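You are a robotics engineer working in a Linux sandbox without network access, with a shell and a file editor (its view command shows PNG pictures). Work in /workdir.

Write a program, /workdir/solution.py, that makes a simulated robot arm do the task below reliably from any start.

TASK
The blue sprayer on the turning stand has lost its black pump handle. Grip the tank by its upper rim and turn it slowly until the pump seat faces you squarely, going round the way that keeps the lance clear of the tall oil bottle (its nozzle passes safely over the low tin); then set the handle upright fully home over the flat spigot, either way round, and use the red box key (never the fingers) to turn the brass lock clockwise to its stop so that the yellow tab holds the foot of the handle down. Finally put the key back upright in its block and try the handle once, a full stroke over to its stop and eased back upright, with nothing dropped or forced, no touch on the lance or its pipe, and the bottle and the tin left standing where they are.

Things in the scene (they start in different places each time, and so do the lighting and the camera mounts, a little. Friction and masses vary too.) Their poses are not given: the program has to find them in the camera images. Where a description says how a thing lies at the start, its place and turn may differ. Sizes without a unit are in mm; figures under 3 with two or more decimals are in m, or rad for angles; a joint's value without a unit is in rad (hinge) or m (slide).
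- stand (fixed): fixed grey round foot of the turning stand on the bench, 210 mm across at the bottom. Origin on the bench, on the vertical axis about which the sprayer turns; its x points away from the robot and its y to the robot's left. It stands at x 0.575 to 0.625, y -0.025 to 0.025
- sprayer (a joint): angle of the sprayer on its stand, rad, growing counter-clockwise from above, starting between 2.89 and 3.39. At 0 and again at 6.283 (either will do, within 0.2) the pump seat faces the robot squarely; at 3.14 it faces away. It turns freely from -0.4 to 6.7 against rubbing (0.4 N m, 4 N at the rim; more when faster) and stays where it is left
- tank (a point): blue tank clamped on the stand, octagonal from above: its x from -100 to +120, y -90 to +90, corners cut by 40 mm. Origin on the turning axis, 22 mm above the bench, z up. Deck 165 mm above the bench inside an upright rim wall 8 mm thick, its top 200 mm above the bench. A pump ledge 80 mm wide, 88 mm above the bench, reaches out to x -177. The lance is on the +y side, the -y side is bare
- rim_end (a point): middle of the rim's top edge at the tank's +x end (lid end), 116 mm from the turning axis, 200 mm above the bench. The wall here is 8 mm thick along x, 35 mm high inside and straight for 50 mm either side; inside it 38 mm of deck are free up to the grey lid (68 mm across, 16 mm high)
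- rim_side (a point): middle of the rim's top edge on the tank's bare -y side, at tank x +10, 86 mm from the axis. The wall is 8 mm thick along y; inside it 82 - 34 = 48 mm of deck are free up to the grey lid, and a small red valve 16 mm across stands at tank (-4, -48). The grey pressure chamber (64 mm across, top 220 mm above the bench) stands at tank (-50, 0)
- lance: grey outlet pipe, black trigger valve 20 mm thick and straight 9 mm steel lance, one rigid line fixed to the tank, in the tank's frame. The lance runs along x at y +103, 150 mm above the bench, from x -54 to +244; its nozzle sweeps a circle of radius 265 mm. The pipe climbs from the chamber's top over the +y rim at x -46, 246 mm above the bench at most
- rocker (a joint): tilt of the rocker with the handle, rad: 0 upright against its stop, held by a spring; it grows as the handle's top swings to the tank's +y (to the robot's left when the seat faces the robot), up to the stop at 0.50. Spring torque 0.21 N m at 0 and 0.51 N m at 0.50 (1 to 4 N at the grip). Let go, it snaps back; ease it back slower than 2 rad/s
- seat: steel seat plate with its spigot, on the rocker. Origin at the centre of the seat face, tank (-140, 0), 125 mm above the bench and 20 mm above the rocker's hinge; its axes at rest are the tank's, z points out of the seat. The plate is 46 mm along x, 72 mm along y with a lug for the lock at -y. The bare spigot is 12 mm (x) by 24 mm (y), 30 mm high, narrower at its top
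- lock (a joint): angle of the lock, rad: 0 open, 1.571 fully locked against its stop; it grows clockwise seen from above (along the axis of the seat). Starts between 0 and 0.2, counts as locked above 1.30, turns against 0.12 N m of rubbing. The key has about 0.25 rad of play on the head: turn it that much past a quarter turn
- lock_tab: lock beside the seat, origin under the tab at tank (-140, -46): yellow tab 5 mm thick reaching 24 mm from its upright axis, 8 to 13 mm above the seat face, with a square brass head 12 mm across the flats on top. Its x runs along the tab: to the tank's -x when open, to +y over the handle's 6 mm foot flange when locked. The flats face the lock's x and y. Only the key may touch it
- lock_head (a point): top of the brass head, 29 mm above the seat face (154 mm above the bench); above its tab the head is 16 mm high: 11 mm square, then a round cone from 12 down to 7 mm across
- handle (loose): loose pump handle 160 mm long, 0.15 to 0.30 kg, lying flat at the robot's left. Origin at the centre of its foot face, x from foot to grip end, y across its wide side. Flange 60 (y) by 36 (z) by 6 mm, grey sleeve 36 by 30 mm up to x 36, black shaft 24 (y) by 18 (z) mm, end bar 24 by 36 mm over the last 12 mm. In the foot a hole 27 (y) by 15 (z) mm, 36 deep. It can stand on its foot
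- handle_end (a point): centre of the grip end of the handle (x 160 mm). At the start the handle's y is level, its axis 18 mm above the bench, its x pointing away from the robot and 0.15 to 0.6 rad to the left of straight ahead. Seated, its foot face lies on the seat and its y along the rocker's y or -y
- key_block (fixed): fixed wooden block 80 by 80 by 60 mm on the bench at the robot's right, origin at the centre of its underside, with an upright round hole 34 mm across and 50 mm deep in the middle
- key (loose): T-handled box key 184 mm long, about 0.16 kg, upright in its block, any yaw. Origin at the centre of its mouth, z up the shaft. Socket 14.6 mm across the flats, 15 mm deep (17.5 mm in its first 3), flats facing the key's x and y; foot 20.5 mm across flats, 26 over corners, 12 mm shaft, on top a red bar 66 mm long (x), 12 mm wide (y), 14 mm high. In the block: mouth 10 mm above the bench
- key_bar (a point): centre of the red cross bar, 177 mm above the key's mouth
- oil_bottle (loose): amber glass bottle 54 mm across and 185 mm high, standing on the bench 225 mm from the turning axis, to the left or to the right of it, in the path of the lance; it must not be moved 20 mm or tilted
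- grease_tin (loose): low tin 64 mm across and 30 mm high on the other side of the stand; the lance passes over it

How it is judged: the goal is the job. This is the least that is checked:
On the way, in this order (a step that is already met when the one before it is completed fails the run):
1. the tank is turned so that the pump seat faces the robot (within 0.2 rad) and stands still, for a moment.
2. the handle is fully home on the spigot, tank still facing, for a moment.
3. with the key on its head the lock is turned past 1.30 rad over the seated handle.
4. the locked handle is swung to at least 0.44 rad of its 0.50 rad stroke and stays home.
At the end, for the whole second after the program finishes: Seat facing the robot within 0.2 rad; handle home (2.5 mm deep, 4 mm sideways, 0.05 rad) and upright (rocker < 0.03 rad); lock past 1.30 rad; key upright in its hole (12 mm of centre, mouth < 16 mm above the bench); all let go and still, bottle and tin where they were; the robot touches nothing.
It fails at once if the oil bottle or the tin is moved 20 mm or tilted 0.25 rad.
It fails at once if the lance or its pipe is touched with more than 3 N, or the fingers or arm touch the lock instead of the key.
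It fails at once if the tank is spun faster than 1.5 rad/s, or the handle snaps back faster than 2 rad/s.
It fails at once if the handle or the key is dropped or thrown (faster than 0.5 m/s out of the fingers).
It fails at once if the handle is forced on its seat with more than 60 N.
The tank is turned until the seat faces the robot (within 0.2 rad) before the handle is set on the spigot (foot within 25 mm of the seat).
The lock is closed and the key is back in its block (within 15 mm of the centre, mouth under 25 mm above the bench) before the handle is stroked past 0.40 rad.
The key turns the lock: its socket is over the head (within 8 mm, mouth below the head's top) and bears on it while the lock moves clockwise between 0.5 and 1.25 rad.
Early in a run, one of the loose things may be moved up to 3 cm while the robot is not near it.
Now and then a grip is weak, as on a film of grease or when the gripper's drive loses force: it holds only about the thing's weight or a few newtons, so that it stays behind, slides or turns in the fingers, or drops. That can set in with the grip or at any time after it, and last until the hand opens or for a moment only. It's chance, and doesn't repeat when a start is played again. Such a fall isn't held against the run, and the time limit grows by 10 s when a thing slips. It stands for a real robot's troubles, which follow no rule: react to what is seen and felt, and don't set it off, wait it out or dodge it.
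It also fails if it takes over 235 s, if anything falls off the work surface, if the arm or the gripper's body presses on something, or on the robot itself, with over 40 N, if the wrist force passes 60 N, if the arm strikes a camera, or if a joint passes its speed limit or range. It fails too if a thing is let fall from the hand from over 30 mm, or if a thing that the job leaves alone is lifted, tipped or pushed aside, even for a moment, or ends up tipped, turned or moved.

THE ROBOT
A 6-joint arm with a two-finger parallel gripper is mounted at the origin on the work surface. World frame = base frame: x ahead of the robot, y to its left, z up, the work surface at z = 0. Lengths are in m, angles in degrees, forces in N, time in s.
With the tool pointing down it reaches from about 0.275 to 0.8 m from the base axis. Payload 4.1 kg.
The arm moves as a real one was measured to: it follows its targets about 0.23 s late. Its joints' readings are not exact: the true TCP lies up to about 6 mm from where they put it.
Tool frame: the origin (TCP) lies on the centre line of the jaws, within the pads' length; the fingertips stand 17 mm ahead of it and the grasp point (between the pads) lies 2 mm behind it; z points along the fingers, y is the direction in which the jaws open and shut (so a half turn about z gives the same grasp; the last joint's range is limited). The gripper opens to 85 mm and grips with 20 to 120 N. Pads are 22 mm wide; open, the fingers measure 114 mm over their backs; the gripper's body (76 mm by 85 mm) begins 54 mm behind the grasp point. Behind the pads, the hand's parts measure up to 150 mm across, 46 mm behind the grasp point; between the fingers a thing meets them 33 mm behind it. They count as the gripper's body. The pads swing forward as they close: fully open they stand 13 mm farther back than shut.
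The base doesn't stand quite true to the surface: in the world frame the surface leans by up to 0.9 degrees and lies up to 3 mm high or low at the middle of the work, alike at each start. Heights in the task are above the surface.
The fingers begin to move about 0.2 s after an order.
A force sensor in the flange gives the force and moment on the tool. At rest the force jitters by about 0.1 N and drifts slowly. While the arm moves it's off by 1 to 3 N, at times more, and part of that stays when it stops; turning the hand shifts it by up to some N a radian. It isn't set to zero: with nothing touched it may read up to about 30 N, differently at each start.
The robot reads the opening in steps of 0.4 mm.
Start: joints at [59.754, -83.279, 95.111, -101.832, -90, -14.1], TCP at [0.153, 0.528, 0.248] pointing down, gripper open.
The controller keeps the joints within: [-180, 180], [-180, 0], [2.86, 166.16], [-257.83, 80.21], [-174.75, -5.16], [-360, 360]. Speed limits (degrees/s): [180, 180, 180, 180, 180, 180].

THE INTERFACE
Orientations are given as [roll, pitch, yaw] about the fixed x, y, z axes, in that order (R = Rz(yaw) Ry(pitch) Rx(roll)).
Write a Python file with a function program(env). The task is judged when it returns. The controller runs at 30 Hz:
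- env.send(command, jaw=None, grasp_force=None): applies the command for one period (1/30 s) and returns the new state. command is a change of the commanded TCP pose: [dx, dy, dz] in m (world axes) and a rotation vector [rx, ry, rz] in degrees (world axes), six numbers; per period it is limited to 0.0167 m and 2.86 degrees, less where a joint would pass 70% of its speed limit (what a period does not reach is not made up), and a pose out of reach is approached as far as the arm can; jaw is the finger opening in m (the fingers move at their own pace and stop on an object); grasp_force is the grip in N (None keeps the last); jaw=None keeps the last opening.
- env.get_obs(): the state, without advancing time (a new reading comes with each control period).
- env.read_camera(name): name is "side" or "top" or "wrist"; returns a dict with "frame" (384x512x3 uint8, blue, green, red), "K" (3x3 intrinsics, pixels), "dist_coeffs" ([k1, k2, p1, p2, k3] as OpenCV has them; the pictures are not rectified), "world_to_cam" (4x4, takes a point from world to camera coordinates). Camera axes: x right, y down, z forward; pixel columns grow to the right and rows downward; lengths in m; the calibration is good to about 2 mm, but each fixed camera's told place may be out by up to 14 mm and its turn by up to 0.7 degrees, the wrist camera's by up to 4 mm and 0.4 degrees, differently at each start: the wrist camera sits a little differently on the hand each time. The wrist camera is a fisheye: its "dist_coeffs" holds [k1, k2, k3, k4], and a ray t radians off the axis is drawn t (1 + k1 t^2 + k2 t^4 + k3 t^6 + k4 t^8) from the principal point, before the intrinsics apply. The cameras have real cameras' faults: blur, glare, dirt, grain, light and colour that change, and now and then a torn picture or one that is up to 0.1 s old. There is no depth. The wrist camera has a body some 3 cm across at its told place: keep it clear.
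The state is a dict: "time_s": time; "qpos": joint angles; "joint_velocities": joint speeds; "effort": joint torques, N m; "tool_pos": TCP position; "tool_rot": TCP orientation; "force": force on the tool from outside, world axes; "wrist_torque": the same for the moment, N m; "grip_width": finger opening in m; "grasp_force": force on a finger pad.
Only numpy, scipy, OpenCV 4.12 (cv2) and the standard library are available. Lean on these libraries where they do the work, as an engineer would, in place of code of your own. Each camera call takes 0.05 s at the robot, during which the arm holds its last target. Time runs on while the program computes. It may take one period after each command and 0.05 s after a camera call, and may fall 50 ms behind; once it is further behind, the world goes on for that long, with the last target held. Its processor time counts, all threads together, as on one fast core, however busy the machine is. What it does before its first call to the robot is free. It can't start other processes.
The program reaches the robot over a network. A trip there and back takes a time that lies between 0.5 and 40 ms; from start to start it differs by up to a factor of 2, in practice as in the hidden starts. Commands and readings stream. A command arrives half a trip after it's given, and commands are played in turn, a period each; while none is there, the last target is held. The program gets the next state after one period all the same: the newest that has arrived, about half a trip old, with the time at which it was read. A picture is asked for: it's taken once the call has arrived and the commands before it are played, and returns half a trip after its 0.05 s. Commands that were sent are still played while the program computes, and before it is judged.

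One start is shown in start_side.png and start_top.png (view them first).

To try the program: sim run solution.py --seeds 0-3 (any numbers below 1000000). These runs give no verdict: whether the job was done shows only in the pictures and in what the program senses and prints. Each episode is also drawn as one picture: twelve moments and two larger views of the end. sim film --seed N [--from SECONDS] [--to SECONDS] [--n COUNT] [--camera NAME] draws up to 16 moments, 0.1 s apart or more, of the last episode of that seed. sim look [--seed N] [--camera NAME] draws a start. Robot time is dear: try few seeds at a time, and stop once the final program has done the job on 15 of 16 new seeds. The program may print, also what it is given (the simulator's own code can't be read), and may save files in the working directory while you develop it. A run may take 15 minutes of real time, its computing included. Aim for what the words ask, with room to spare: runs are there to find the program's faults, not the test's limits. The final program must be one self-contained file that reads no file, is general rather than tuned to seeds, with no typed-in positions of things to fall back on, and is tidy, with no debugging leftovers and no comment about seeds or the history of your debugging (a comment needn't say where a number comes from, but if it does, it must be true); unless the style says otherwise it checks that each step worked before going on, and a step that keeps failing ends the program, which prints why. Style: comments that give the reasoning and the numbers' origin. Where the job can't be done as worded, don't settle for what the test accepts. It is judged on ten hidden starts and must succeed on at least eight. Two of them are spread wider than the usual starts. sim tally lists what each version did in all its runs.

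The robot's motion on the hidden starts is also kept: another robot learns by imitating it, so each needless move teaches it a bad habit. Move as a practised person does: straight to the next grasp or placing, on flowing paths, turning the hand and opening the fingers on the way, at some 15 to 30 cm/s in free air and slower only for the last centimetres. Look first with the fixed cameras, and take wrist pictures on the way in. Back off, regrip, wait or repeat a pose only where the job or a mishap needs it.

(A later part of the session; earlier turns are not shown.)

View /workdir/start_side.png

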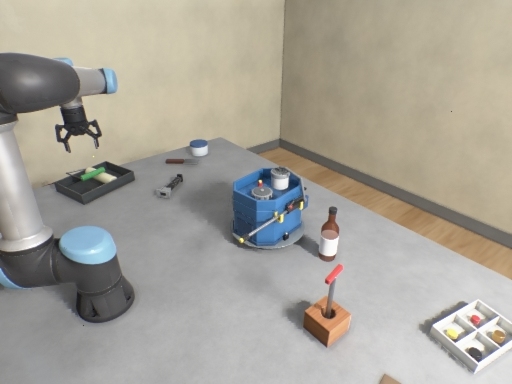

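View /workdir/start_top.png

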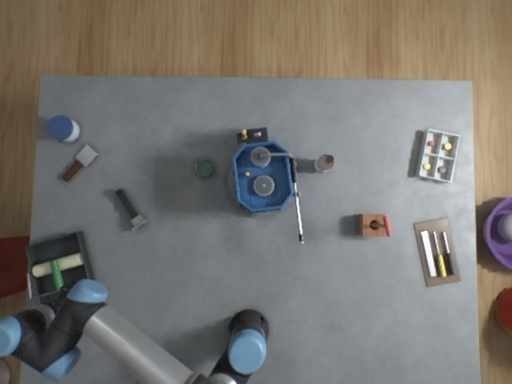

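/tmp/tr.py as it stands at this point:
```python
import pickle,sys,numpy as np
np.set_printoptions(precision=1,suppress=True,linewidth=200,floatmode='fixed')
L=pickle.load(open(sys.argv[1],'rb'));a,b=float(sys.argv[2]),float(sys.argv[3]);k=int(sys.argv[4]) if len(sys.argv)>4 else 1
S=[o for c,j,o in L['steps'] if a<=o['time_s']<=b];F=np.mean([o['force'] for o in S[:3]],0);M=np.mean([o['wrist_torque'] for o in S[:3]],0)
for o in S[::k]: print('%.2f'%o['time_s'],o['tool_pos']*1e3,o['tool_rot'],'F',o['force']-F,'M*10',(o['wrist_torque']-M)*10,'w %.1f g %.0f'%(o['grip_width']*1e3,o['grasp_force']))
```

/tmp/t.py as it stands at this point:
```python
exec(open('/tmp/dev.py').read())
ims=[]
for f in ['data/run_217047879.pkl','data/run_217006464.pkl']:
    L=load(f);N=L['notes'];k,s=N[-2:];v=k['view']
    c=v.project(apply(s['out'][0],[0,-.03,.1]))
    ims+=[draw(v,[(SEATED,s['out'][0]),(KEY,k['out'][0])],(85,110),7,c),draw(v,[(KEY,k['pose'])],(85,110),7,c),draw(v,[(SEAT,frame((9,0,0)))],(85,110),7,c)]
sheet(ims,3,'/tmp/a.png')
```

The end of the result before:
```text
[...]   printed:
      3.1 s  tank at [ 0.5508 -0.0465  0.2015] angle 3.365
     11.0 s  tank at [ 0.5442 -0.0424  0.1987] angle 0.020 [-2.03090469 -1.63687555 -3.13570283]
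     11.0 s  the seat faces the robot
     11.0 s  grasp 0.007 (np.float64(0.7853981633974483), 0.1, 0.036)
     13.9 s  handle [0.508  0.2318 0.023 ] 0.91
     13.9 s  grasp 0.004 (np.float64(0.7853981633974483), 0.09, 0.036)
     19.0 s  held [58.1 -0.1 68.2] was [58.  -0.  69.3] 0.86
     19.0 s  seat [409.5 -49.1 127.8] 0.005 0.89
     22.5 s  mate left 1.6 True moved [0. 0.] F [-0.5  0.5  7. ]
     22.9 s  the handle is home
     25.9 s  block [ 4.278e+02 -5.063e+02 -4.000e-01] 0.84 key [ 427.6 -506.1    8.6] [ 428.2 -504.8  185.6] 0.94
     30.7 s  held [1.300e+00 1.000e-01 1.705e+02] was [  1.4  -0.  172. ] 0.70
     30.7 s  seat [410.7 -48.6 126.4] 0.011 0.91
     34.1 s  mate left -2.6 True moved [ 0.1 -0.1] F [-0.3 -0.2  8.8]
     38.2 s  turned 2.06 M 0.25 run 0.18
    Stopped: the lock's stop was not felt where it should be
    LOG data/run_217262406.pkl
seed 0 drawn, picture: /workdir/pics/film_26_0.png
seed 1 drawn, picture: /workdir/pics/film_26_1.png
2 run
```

```bash
cd /workdir; python3 /tmp/tr.py data/run_217326324.pkl 32.0 39.6 3;echo; python3 /tmp/tr.py data/run_217262406.pkl 32.0 39 4;  sim film --seed 1 --from 33 --to 39 --n 12 --camera wrist
cat > /tmp/t.py <<'E'
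exec(open('/tmp/dev.py').read())
ims=[]
for f in ['data/run_217326324.pkl','data/run_217262406.pkl']:
    L=load(f);N=L['notes'];b,k0,k,s=N[-4:];v=k['view']
    c=v.project(apply(s['out'][0],[0,-.03,.07]))
    ims+=[draw(v,[(UNLOCKED,s['out'][0]),(KEY,k['pose'])],(85,110),7,c),draw(v,[(SEAT,frame((9,0,0)))],(85,110),7,c),draw(b['view'],[(KEY,k0['out'][0]),(BLOCK,b['out'][0])],(85,110),7)]
sheet(ims,3,'/tmp/a.png')
E
python3 /tmp/t.py
```

View /tmp/a.png

```text
32.02 [423.0 -58.4 331.5] [180.0  -0.7 -96.6] F [0.0 0.0 0.1] M*10 [-0.0 -0.1  0.1] w 10.7 g 78
32.12 [423.1 -58.3 331.0] [180.0  -0.7 -96.6] F [ 0.0 -0.1  0.3] M*10 [-0.0 -0.1 -0.1] w 10.7 g 78
32.23 [423.1 -58.3 330.3] [180.0  -0.7 -96.6] F [-0.2 -0.1  0.1] M*10 [0.0 0.1 0.1] w 10.7 g 78
32.33 [423.1 -58.3 329.1] [180.0  -0.7 -96.6] F [-0.2 -0.4 -0.2] M*10 [ 0.1  0.1 -0.0] w 10.7 g 78
32.42 [423.1 -58.3 327.9] [180.0  -0.7 -96.6] F [ 0.1 -0.2 -0.0] M*10 [-0.1  0.0  0.0] w 10.7 g 78
32.52 [423.1 -58.3 326.6] [180.0  -0.7 -96.6] F [-0.0 -0.3 -0.1] M*10 [-0.2  0.1 -0.0] w 10.7 g 78
32.62 [423.1 -58.3 325.4] [180.0  -0.7 -96.6] F [-0.1 -0.7  0.1] M*10 [-0.1  0.1  0.0] w 10.7 g 78
32.73 [423.1 -58.4 324.2] [180.0  -0.7 -96.6] F [ 0.2 -0.2  0.6] M*10 [ 0.0  0.0 -0.1] w 10.7 g 78
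32.83 [423.1 -58.3 323.0] [180.0  -0.7 -96.6] F [-0.1 -0.5  0.5] M*10 [-0.0  0.1 -0.0] w 10.7 g 78
32.92 [423.1 -58.3 321.8] [180.0  -0.7 -96.6] F [-0.5 -0.4  0.3] M*10 [-0.1  0.3 -0.1] w 10.7 g 78
33.02 [423.3 -58.4 321.0] [-180.0   -0.7  -96.6] F [-0.4  0.2  8.4] M*10 [0.7 2.1 0.0] w 10.7 g 79
33.12 [423.1 -58.3 319.9] [180.0  -0.7 -96.6] F [-0.6 -0.2 -0.4] M*10 [-1.8  2.2 -0.0] w 10.7 g 78
33.23 [423.1 -58.4 320.4] [180.0  -0.7 -96.6] F [ 0.0 -0.5 -0.5] M*10 [-1.7  2.3  0.1] w 10.7 g 78
33.33 [423.2 -58.4 321.6] [180.0  -0.7 -96.6] F [0.5 0.1 0.1] M*10 [0.5 0.4 0.0] w 10.7 g 78
33.42 [423.2 -58.4 322.1] [180.0  -0.7 -96.6] F [ 0.4 -0.0  0.0] M*10 [ 0.0  0.0 -0.0] w 10.7 g 78
33.52 [423.5 -58.4 322.2] [180.0  -0.7 -96.6] F [-0.1  0.1 -0.2] M*10 [0.1 0.6 0.0] w 10.7 g 78
33.62 [424.2 -58.4 322.2] [180.0  -0.7 -96.6] F [-0.6  0.4 -0.3] M*10 [0.2 3.2 0.0] w 10.7 g 78
33.73 [424.9 -58.4 322.2] [179.9  -0.7 -96.6] F [-1.6  0.1  0.2] M*10 [0.4 6.1 0.1] w 10.7 g 78
33.83 [425.4 -58.3 322.2] [179.9  -0.7 -96.6] F [-1.6 -0.1  0.4] M*10 [ 0.3  7.7 -0.1] w 10.7 g 78
33.92 [425.5 -58.4 322.1] [179.9  -0.7 -96.6] F [-1.9 -0.0  1.4] M*10 [ 0.4  8.4 -0.1] w 10.7 g 78
34.02 [425.5 -58.4 321.4] [179.9  -0.7 -96.6] F [-2.5 -0.3  4.4] M*10 [ 0.6  9.9 -0.0] w 10.7 g 79
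34.12 [425.7 -58.5 320.9] [-180.0   -0.8  -96.6] F [-2.5  0.2 12.6] M*10 [ 1.6 12.0 -0.0] w 10.7 g 80
34.23 [425.6 -58.4 321.1] [-180.0   -0.8  -96.6] F [-2.4 -0.1  6.6] M*10 [ 1.5 10.7 -0.1] w 10.7 g 79
34.33 [425.4 -58.4 321.8] [180.0  -0.7 -96.6] F [-1.8 -0.1 -0.0] M*10 [ 0.5  8.3 -0.0] w 10.7 g 78
34.42 [425.4 -58.4 322.2] [179.9  -0.7 -96.6] F [-1.3 -0.5  0.1] M*10 [ 0.5  7.0 -0.1] w 10.7 g 78
34.52 [425.1 -58.3 322.4] [179.9  -0.7 -96.6] F [-1.0 -0.1  0.4] M*10 [ 0.5  5.3 -0.0] w 10.7 g 78
34.62 [424.4 -58.4 322.5] [180.0  -0.7 -96.6] F [-0.5 -0.1  0.1] M*10 [0.4 2.4 0.0] w 10.7 g 78
34.73 [423.6 -58.4 322.6] [180.0  -0.7 -96.6] F [ 0.4 -0.1  0.1] M*10 [0.1 0.1 0.1] w 10.7 g 78
34.83 [422.8 -58.4 322.6] [180.0  -0.7 -96.6] F [ 0.0 -0.2 -0.0] M*10 [-0.1  0.3 -0.0] w 10.7 g 78
34.92 [422.8 -58.3 322.5] [180.0  -0.7 -96.6] F [ 0.5 -0.4 -0.2] M*10 [-0.1 -0.0 -0.1] w 10.7 g 78
35.02 [423.3 -58.3 322.5] [180.0  -0.7 -96.6] F [ 0.2 -0.1 -0.6] M*10 [-0.0  0.3 -0.0] w 10.7 g 78
35.12 [424.2 -58.3 322.4] [180.0  -0.7 -96.6] F [-0.2 -0.4 -0.4] M*10 [0.2 2.7 0.1] w 10.7 g 78
35.23 [425.0 -58.3 322.3] [179.9  -0.7 -96.6] F [-1.4 -0.4  0.1] M*10 [-0.0  6.4 -0.1] w 10.7 g 78
35.33 [425.9 -58.2 322.3] [179.9  -0.7 -96.6] F [-2.6 -0.4  0.5] M*10 [-0.1 10.0 -0.0] w 10.7 g 78
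35.42 [426.1 -58.3 322.2] [179.9  -0.7 -96.6] F [-2.3 -0.9  0.7] M*10 [-0.3  9.6 -0.1] w 10.7 g 78
35.52 [425.7 -58.3 322.2] [179.9  -0.7 -96.6] F [-1.9 -0.8  1.1] M*10 [-0.4  8.2  0.1] w 10.7 g 78
35.62 [425.4 -58.3 321.7] [180.0  -0.7 -96.6] F [-1.7 -0.5  1.8] M*10 [ 0.3  8.6 -0.0] w 10.7 g 78
35.73 [425.3 -58.3 321.0] [-180.0   -0.7  -96.6] F [-1.9  0.1 10.3] M*10 [ 0.7  9.8 -0.1] w 10.7 g 80
35.83 [425.3 -58.4 320.9] [-179.9   -0.8  -96.6] F [-2.3  0.1 10.0] M*10 [ 1.1  9.5 -0.0] w 10.7 g 80
35.92 [425.1 -58.3 321.6] [180.0  -0.7 -96.6] F [-2.0 -0.4  1.3] M*10 [ 0.2  7.5 -0.1] w 10.7 g 78
36.02 [425.1 -58.3 322.1] [180.0  -0.7 -96.6] F [-1.5 -0.6  1.1] M*10 [ 0.2  6.1 -0.1] w 10.7 g 78
36.12 [425.1 -58.3 322.4] [180.0  -0.7 -96.6] F [-1.0 -0.4  0.6] M*10 [ 0.3  5.5 -0.0] w 10.7 g 78
36.23 [424.8 -57.9 322.5] [180.0  -0.7 -96.6] F [-0.4 -0.4  0.3] M*10 [-0.5  3.8 -0.1] w 10.7 g 78
36.33 [424.3 -57.3 322.5] [180.0  -0.7 -96.6] F [-0.2 -0.8 -0.0] M*10 [-2.0  2.0 -0.1] w 10.7 g 78
36.42 [423.8 -56.7 322.6] [180.0  -0.7 -96.6] F [-0.4 -1.2 -0.1] M*10 [-3.9  0.2  0.0] w 10.7 g 78
36.52 [423.4 -56.2 322.6] [180.0  -0.7 -96.6] F [ 0.3 -1.5  0.1] M*10 [-5.3 -0.3  0.1] w 10.7 g 78
36.62 [423.3 -56.1 322.7] [180.0  -0.7 -96.6] F [-0.0 -1.5  0.2] M*10 [-5.7 -0.4 -0.0] w 10.7 g 78
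36.73 [423.3 -56.2 322.6] [180.0  -0.8 -96.6] F [-0.2 -1.5  0.6] M*10 [-5.2  0.8 -0.1] w 10.7 g 78
36.83 [423.5 -56.4 322.6] [180.0  -0.7 -96.6] F [-0.2 -1.2  0.8] M*10 [-4.7  1.5 -0.0] w 10.7 g 78
36.92 [424.1 -56.8 322.5] [180.0  -0.7 -96.6] F [-0.2 -0.8  0.3] M*10 [-3.5  2.4 -0.0] w 10.7 g 78
37.02 [424.8 -57.2 322.5] [180.0  -0.7 -96.6] F [-0.8 -0.6  0.3] M*10 [-2.1  5.1 -0.1] w 10.7 g 78
37.12 [425.5 -57.7 322.4] [179.9  -0.7 -96.6] F [-1.8 -0.4  1.1] M*10 [-0.3  7.8 -0.0] w 10.7 g 78
37.23 [426.1 -58.1 322.4] [179.9  -0.7 -96.6] F [-2.2 -0.5  1.4] M*10 [ 1.0 10.3 -0.1] w 10.7 g 78
37.33 [426.0 -58.0 322.4] [179.9  -0.7 -96.6] F [-1.9 -0.6  1.3] M*10 [0.5 8.7 0.0] w 10.7 g 78
37.42 [425.6 -57.8 322.3] [180.0  -0.7 -96.6] F [-1.4 -0.7  1.8] M*10 [-0.3  7.4 -0.2] w 10.7 g 78
37.52 [425.4 -57.7 321.5] [180.0  -0.7 -96.6] F [-2.1 -1.1  2.5] M*10 [-1.6  9.2 -0.1] w 10.7 g 79
37.62 [425.5 -57.8 320.9] [-180.0   -0.8  -96.6] F [-2.3 -1.0 12.1] M*10 [-1.0 10.7 -0.1] w 10.7 g 80
37.73 [425.5 -57.8 320.9] [-179.9   -0.8  -96.6] F [-2.1 -0.8 12.0] M*10 [-0.9 10.4 -0.1] w 10.7 g 80
37.83 [425.3 -57.8 321.5] [180.0  -0.7 -96.6] F [-2.0 -0.5  1.7] M*10 [-1.3  8.5  0.0] w 10.7 g 78
37.92 [425.2 -57.8 322.0] [180.0  -0.7 -96.6] F [-1.5 -0.9  0.4] M*10 [-1.3  6.9 -0.0] w 10.7 g 78
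38.02 [425.2 -57.8 322.2] [180.0  -0.7 -96.6] F [-1.6 -0.2  0.3] M*10 [-0.8  6.2  0.0] w 10.7 g 78
38.12 [425.0 -58.1 322.3] [180.0  -0.7 -96.6] F [-1.1 -0.6  0.2] M*10 [ 0.4  4.8 -0.0] w 10.7 g 78
38.23 [424.5 -58.8 322.4] [180.0  -0.7 -96.6] F [-0.7 -0.4  0.3] M*10 [ 1.0  3.1 -0.0] w 10.7 g 78
38.33 [424.1 -59.5 322.4] [180.0  -0.7 -96.6] F [0.5 0.1 0.1] M*10 [0.7 1.6 0.0] w 10.7 g 78
38.42 [423.6 -60.3 322.5] [180.0  -0.7 -96.6] F [ 0.4 -0.3  0.2] M*10 [0.1 0.4 0.1] w 10.7 g 78
38.52 [423.3 -60.7 322.5] [180.0  -0.7 -96.6] F [ 0.5 -0.1 -0.2] M*10 [ 0.0 -0.0  0.0] w 10.7 g 78
38.62 [423.2 -60.8 322.4] [180.0  -0.7 -96.6] F [ 0.3 -0.3 -0.5] M*10 [0.0 0.1 0.0] w 10.7 g 78
38.73 [423.4 -60.7 322.3] [180.0  -0.7 -96.6] F [ 0.3  0.1 -0.2] M*10 [0.1 0.7 0.1] w 10.7 g 78
38.83 [423.7 -60.6 322.3] [180.0  -0.7 -96.6] F [-0.3  0.0 -0.2] M*10 [-0.3  2.3 -0.1] w 10.7 g 78
38.92 [424.4 -60.3 322.2] [180.0  -0.7 -96.6] F [-0.7 -0.2  0.3] M*10 [-0.4  4.9  0.0] w 10.7 g 78
39.02 [425.2 -60.0 322.2] [179.9  -0.7 -96.6] F [-1.6 -0.1  0.6] M*10 [-0.8  8.2  0.1] w 10.7 g 78
39.12 [426.0 -59.8 322.1] [179.9  -0.7 -96.6] F [-2.8  0.3  1.0] M*10 [-0.9 11.1  0.1] w 10.7 g 78
39.23 [425.8 -59.8 322.1] [179.9  -0.7 -96.6] F [-2.8  0.3  0.9] M*10 [-0.9  9.6  0.1] w 10.7 g 78
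39.33 [425.4 -59.8 322.1] [179.9  -0.7 -96.6] F [-2.1  0.2  1.1] M*10 [-0.2  8.1  0.0] w 10.7 g 78
39.42 [425.2 -59.9 321.4] [180.0  -0.7 -96.6] F [-2.0 -0.1  4.6] M*10 [0.7 9.0 0.1] w 10.7 g 79
39.52 [425.2 -60.0 320.8] [-180.0   -0.8  -96.6] F [-2.1  0.4 11.9] M*10 [ 1.6 10.2 -0.0] w 10.7 g 80

32.00 [411.1 -94.6 331.5] [180.0   0.5 -95.1] F [-0.0  0.0 -0.1] M*10 [ 0.0  0.1 -0.0] w 11.1 g 78
32.13 [411.2 -94.6 330.8] [180.0   0.5 -95.1] F [-0.2 -0.3 -0.1] M*10 [-0.1 -0.0  0.0] w 11.1 g 78
32.27 [411.2 -94.6 329.2] [180.0   0.5 -95.1] F [-0.3 -0.4  0.3] M*10 [-0.1  0.1  0.2] w 11.1 g 78
32.40 [411.2 -94.6 327.5] [180.0   0.5 -95.1] F [ 0.0 -0.0 -0.2] M*10 [0.0 0.1 0.0] w 11.1 g 78
32.53 [411.2 -94.6 325.9] [180.0   0.5 -95.1] F [-0.4 -0.2 -0.0] M*10 [-0.1  0.2  0.0] w 11.1 g 78
32.67 [411.2 -94.6 324.3] [180.0   0.5 -95.1] F [ 0.0 -0.2  0.1] M*10 [-0.1  0.1  0.1] w 11.1 g 78
32.80 [411.2 -94.6 322.7] [180.0   0.5 -95.1] F [-0.1  0.1  0.2] M*10 [ 0.1  0.1 -0.0] w 11.1 g 78
32.93 [411.2 -94.6 321.1] [180.0   0.5 -95.1] F [-0.0 -0.1  0.4] M*10 [-0.1  0.1  0.1] w 11.1 g 78
33.07 [411.2 -94.6 319.6] [180.0   0.5 -95.1] F [-0.3 -0.0  0.3] M*10 [-0.1  0.1  0.1] w 11.1 g 78
33.20 [411.2 -94.6 318.1] [180.0   0.5 -95.1] F [-0.0 -0.4  0.4] M*10 [0.0 0.1 0.0] w 11.1 g 78
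33.33 [411.2 -94.6 316.6] [180.0   0.5 -95.1] F [ 0.1 -0.4  0.3] M*10 [-0.1  0.0  0.1] w 11.1 g 78
33.47 [411.2 -94.6 315.2] [180.0   0.5 -95.1] F [ 0.0 -0.0 -0.0] M*10 [-0.1  0.0 -0.0] w 11.1 g 78
33.60 [411.2 -94.6 313.9] [180.0   0.5 -95.1] F [-0.5 -0.1 -0.1] M*10 [ 0.1  0.2 -0.1] w 11.1 g 78
33.73 [411.2 -94.6 312.6] [180.0   0.5 -95.1] F [-0.2 -0.2 -0.1] M*10 [-0.0  0.1  0.1] w 11.1 g 78
33.87 [411.2 -94.6 311.4] [180.0   0.5 -95.1] F [-0.0 -0.0 -0.3] M*10 [0.0 0.1 0.0] w 11.1 g 78
34.00 [411.2 -94.6 310.2] [180.0   0.5 -95.1] F [ 0.3 -0.7  0.0] M*10 [-0.1 -0.0  0.2] w 11.1 g 78
34.13 [411.4 -94.7 309.7] [-179.9    0.4  -95.1] F [-0.7 -0.1 12.2] M*10 [1.7 4.3 0.1] w 11.1 g 79
34.27 [411.3 -94.6 310.0] [-180.0    0.4  -95.1] F [-0.5  0.0  2.6] M*10 [1.1 2.0 0.1] w 11.1 g 78
34.40 [411.2 -94.6 310.6] [180.0   0.5 -95.3] F [-0.1 -0.3 -0.4] M*10 [-0.1  0.1  0.1] w 11.1 g 78
34.53 [411.2 -94.6 310.8] [180.0   0.5 -97.2] F [0.2 0.3 0.0] M*10 [-0.1  1.3  0.0] w 11.1 g 78
34.67 [411.2 -94.6 310.9] [ 180.0    0.5 -101.5] F [-0.6  0.2 -0.3] M*10 [1.1 2.6 0.2] w 11.1 g 78
34.80 [411.1 -94.6 310.9] [ 180.0    0.5 -107.8] F [0.4 1.0 0.3] M*10 [3.3 3.8 0.3] w 11.1 g 78
34.93 [411.2 -94.5 310.8] [ 179.9    0.5 -114.6] F [1.3 1.2 0.1] M*10 [3.3 3.3 1.4] w 11.1 g 78
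35.07 [411.2 -94.5 310.9] [ 180.0    0.5 -121.4] F [ 2.6  2.2 -0.6] M*10 [2.6 2.4 1.5] w 11.1 g 78
35.20 [411.2 -94.5 310.8] [ 180.0    0.4 -128.3] F [ 3.0  2.0 -1.2] M*10 [2.2 1.8 1.7] w 11.1 g 78
35.33 [411.2 -94.5 310.8] [ 180.0    0.4 -135.2] F [ 4.3  2.2 -1.0] M*10 [1.7 1.6 1.6] w 11.1 g 78
35.47 [411.2 -94.6 310.9] [ 180.0    0.4 -142.0] F [5.2 3.0 0.1] M*10 [1.1 1.3 1.7] w 11.1 g 78
35.60 [411.2 -94.6 310.9] [ 180.0    0.4 -148.9] F [ 5.9  1.9 -0.4] M*10 [0.6 1.0 1.7] w 11.1 g 78
35.73 [411.2 -94.6 310.9] [ 180.0    0.4 -155.8] F [ 6.8  1.7 -0.9] M*10 [0.1 0.8 1.8] w 11.1 g 78
35.87 [411.2 -94.6 310.9] [ 180.0    0.4 -162.7] F [ 7.7  2.1 -1.0] M*10 [-0.5  0.6  1.8] w 11.1 g 78
36.00 [411.2 -94.6 310.9] [ 180.0    0.4 -169.6] F [ 7.9  1.0 -0.8] M*10 [-1.1  0.5  2.0] w 11.1 g 78
36.13 [411.2 -94.6 310.9] [ 180.0    0.4 -176.0] F [ 9.5  0.7 -0.9] M*10 [-1.5  0.5  2.0] w 11.1 g 78
36.27 [411.2 -94.6 310.9] [180.0   0.4 179.2] F [ 9.3  0.5 -0.6] M*10 [-1.9  0.7  2.1] w 11.1 g 78
36.40 [411.2 -94.7 310.9] [180.0   0.4 175.7] F [10.4 -0.7 -0.8] M*10 [-2.3  0.7  2.0] w 11.1 g 78
36.53 [411.2 -94.7 310.9] [180.0   0.4 173.3] F [10.5 -0.1 -1.3] M*10 [-2.5  0.8  2.1] w 11.1 g 78
36.67 [411.2 -94.7 310.9] [180.0   0.4 171.3] F [10.5 -0.7 -0.5] M*10 [-2.6  1.1  2.1] w 11.1 g 78
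36.80 [411.2 -94.7 310.9] [-180.0    0.4  169.3] F [10.3 -0.8 -1.6] M*10 [-2.9  1.2  2.2] w 11.1 g 78
36.93 [411.3 -94.7 310.9] [-180.0    0.4  167.4] F [10.8 -0.7 -0.6] M*10 [-3.0  1.6  2.2] w 11.1 g 78
37.07 [411.3 -94.7 310.9] [-180.0    0.4  165.5] F [10.8 -1.2 -0.7] M*10 [-3.1  1.8  2.1] w 11.1 g 78
37.20 [411.3 -94.7 310.9] [-180.0    0.4  163.6] F [11.3 -1.3 -1.3] M*10 [-3.4  2.0  2.1] w 11.1 g 78
37.33 [411.4 -94.7 310.9] [-180.0    0.4  161.7] F [10.8 -1.3 -0.8] M*10 [-3.5  2.3  2.2] w 11.1 g 78
37.47 [411.4 -94.7 310.9] [-180.0    0.4  159.8] F [11.2 -1.9 -0.4] M*10 [-3.6  2.7  2.1] w 11.1 g 78
37.60 [411.5 -94.7 310.9] [-180.0    0.4  157.9] F [11.1 -1.8 -0.5] M*10 [-3.7  3.1  2.4] w 11.1 g 78
37.73 [411.5 -94.7 310.9] [-180.0    0.4  156.0] F [11.3 -1.8 -0.8] M*10 [-3.8  3.4  2.4] w 11.1 g 78
37.87 [411.6 -94.7 310.9] [-180.0    0.4  154.1] F [11.0 -2.7 -0.8] M*10 [-4.0  3.8  2.6] w 11.1 g 78
38.00 [411.7 -94.7 310.9] [-180.0    0.4  152.1] F [11.2 -2.8 -0.9] M*10 [-4.1  4.1  2.6] w 11.1 g 78
38.13 [411.7 -94.7 310.9] [-180.0    0.4  150.2] F [11.3 -3.1 -0.5] M*10 [-4.3  4.6  2.9] w 11.1 g 78
38.27 [411.8 -94.7 310.9] [-180.0    0.4  148.3] F [12.0 -3.2 -0.8] M*10 [-4.3  4.9  2.9] w 11.1 g 78
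38.40 [411.9 -94.7 310.9] [-180.0    0.4  147.4] F [11.4 -4.0 -0.8] M*10 [-4.2  5.2  1.8] w 11.1 g 78
38.53 [411.9 -94.7 310.9] [-180.0    0.4  150.6] F [11.4 -2.6 -0.1] M*10 [-3.3  5.5  1.7] w 11.1 g 78
38.67 [412.0 -94.7 310.9] [-180.0    0.4  155.9] F [10.4 -1.5  0.5] M*10 [-2.8  5.6  1.6] w 11.1 g 78
picture: /workdir/pics/part_1_1.png
```

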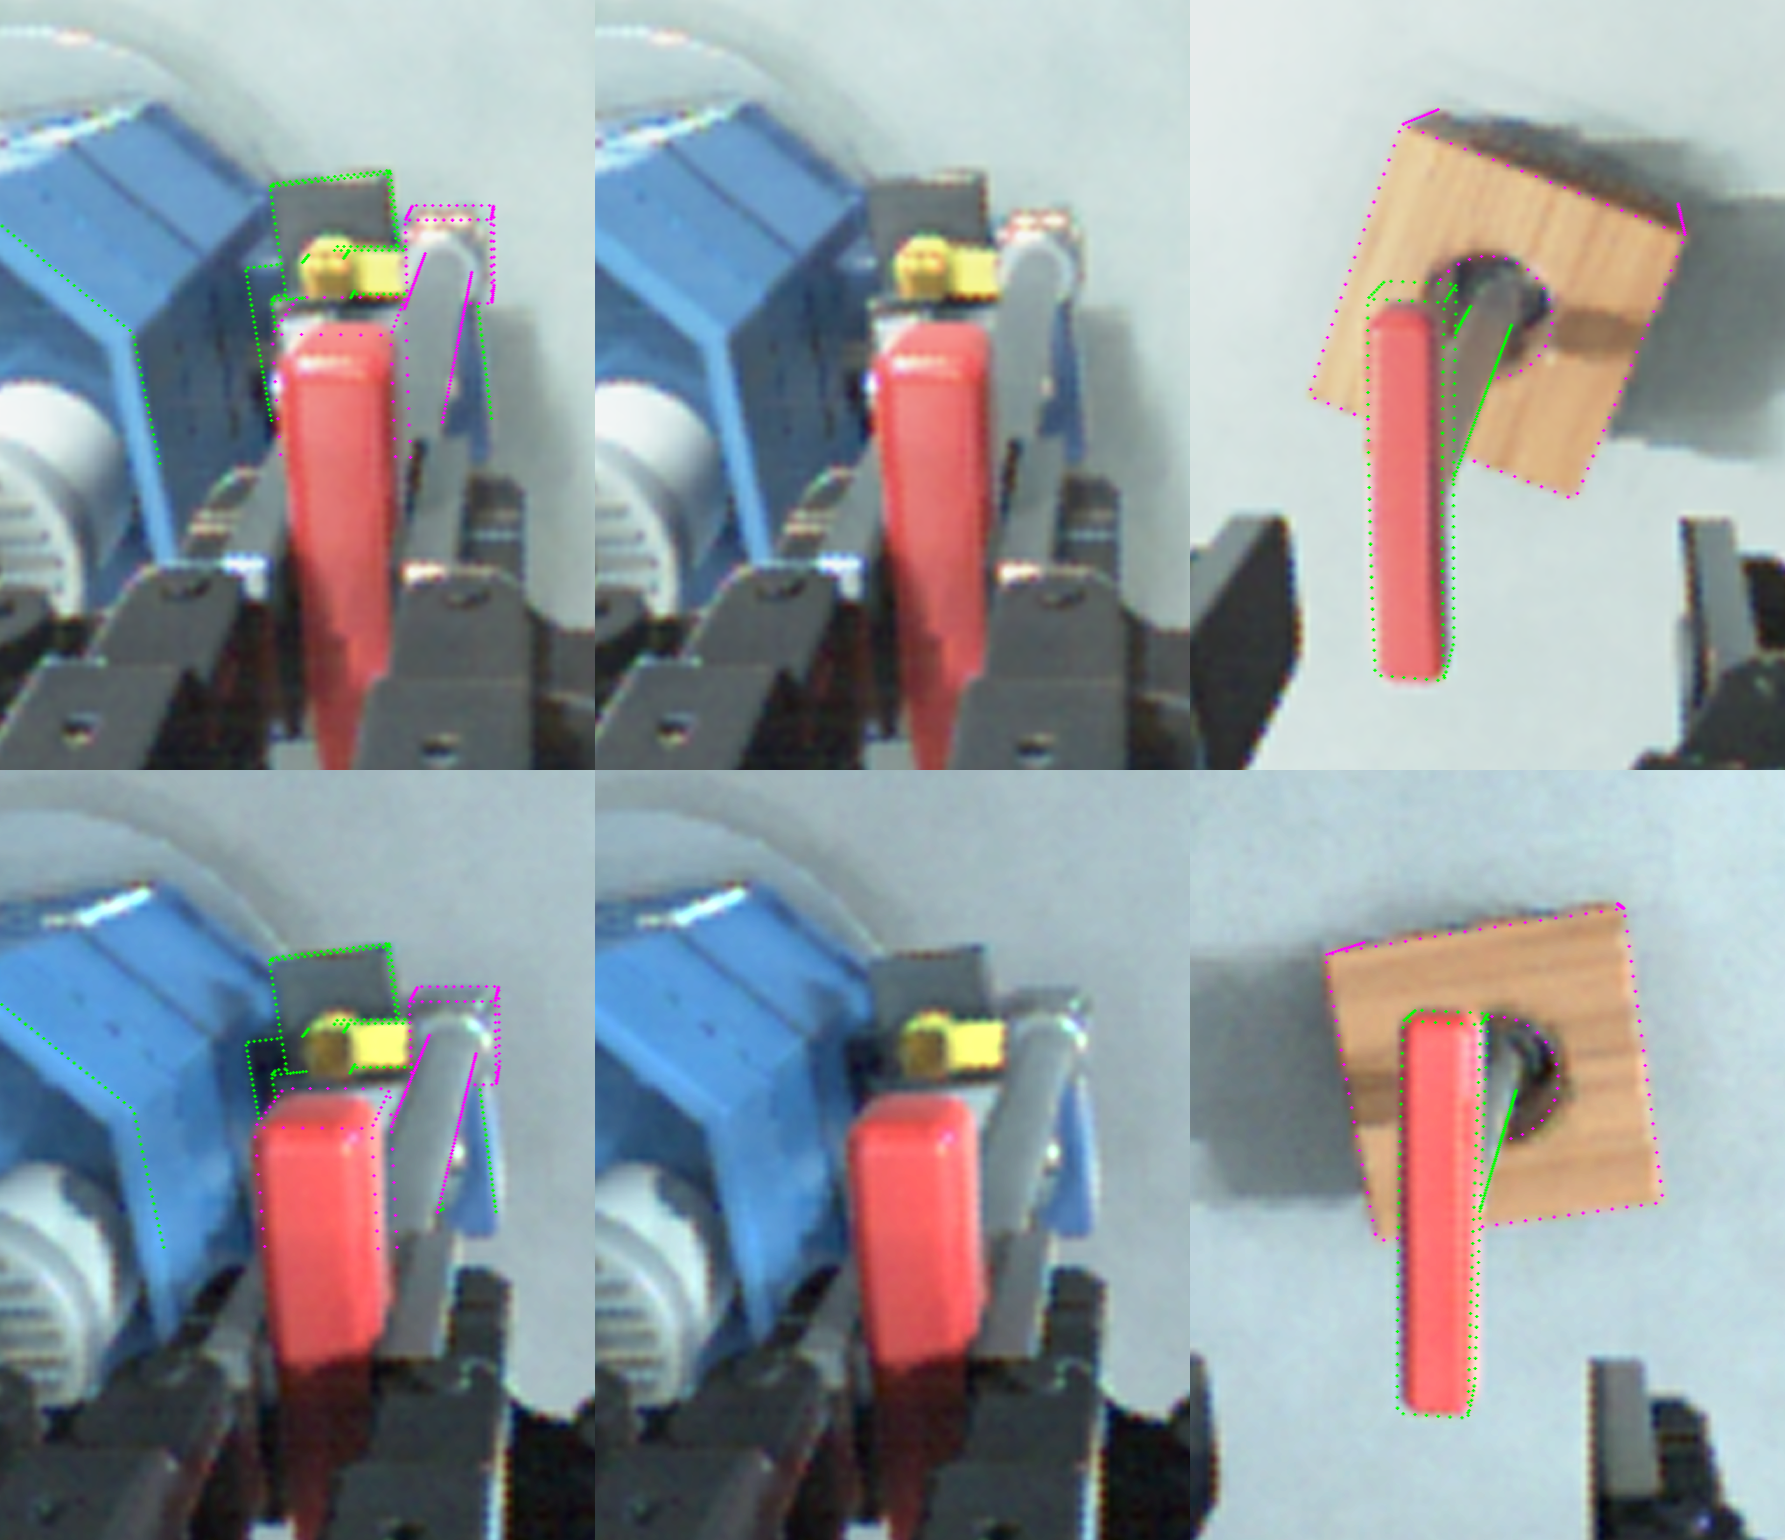

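View /workdir/pics/part_1_1.png

View /workdir/pics/film_26_1.png

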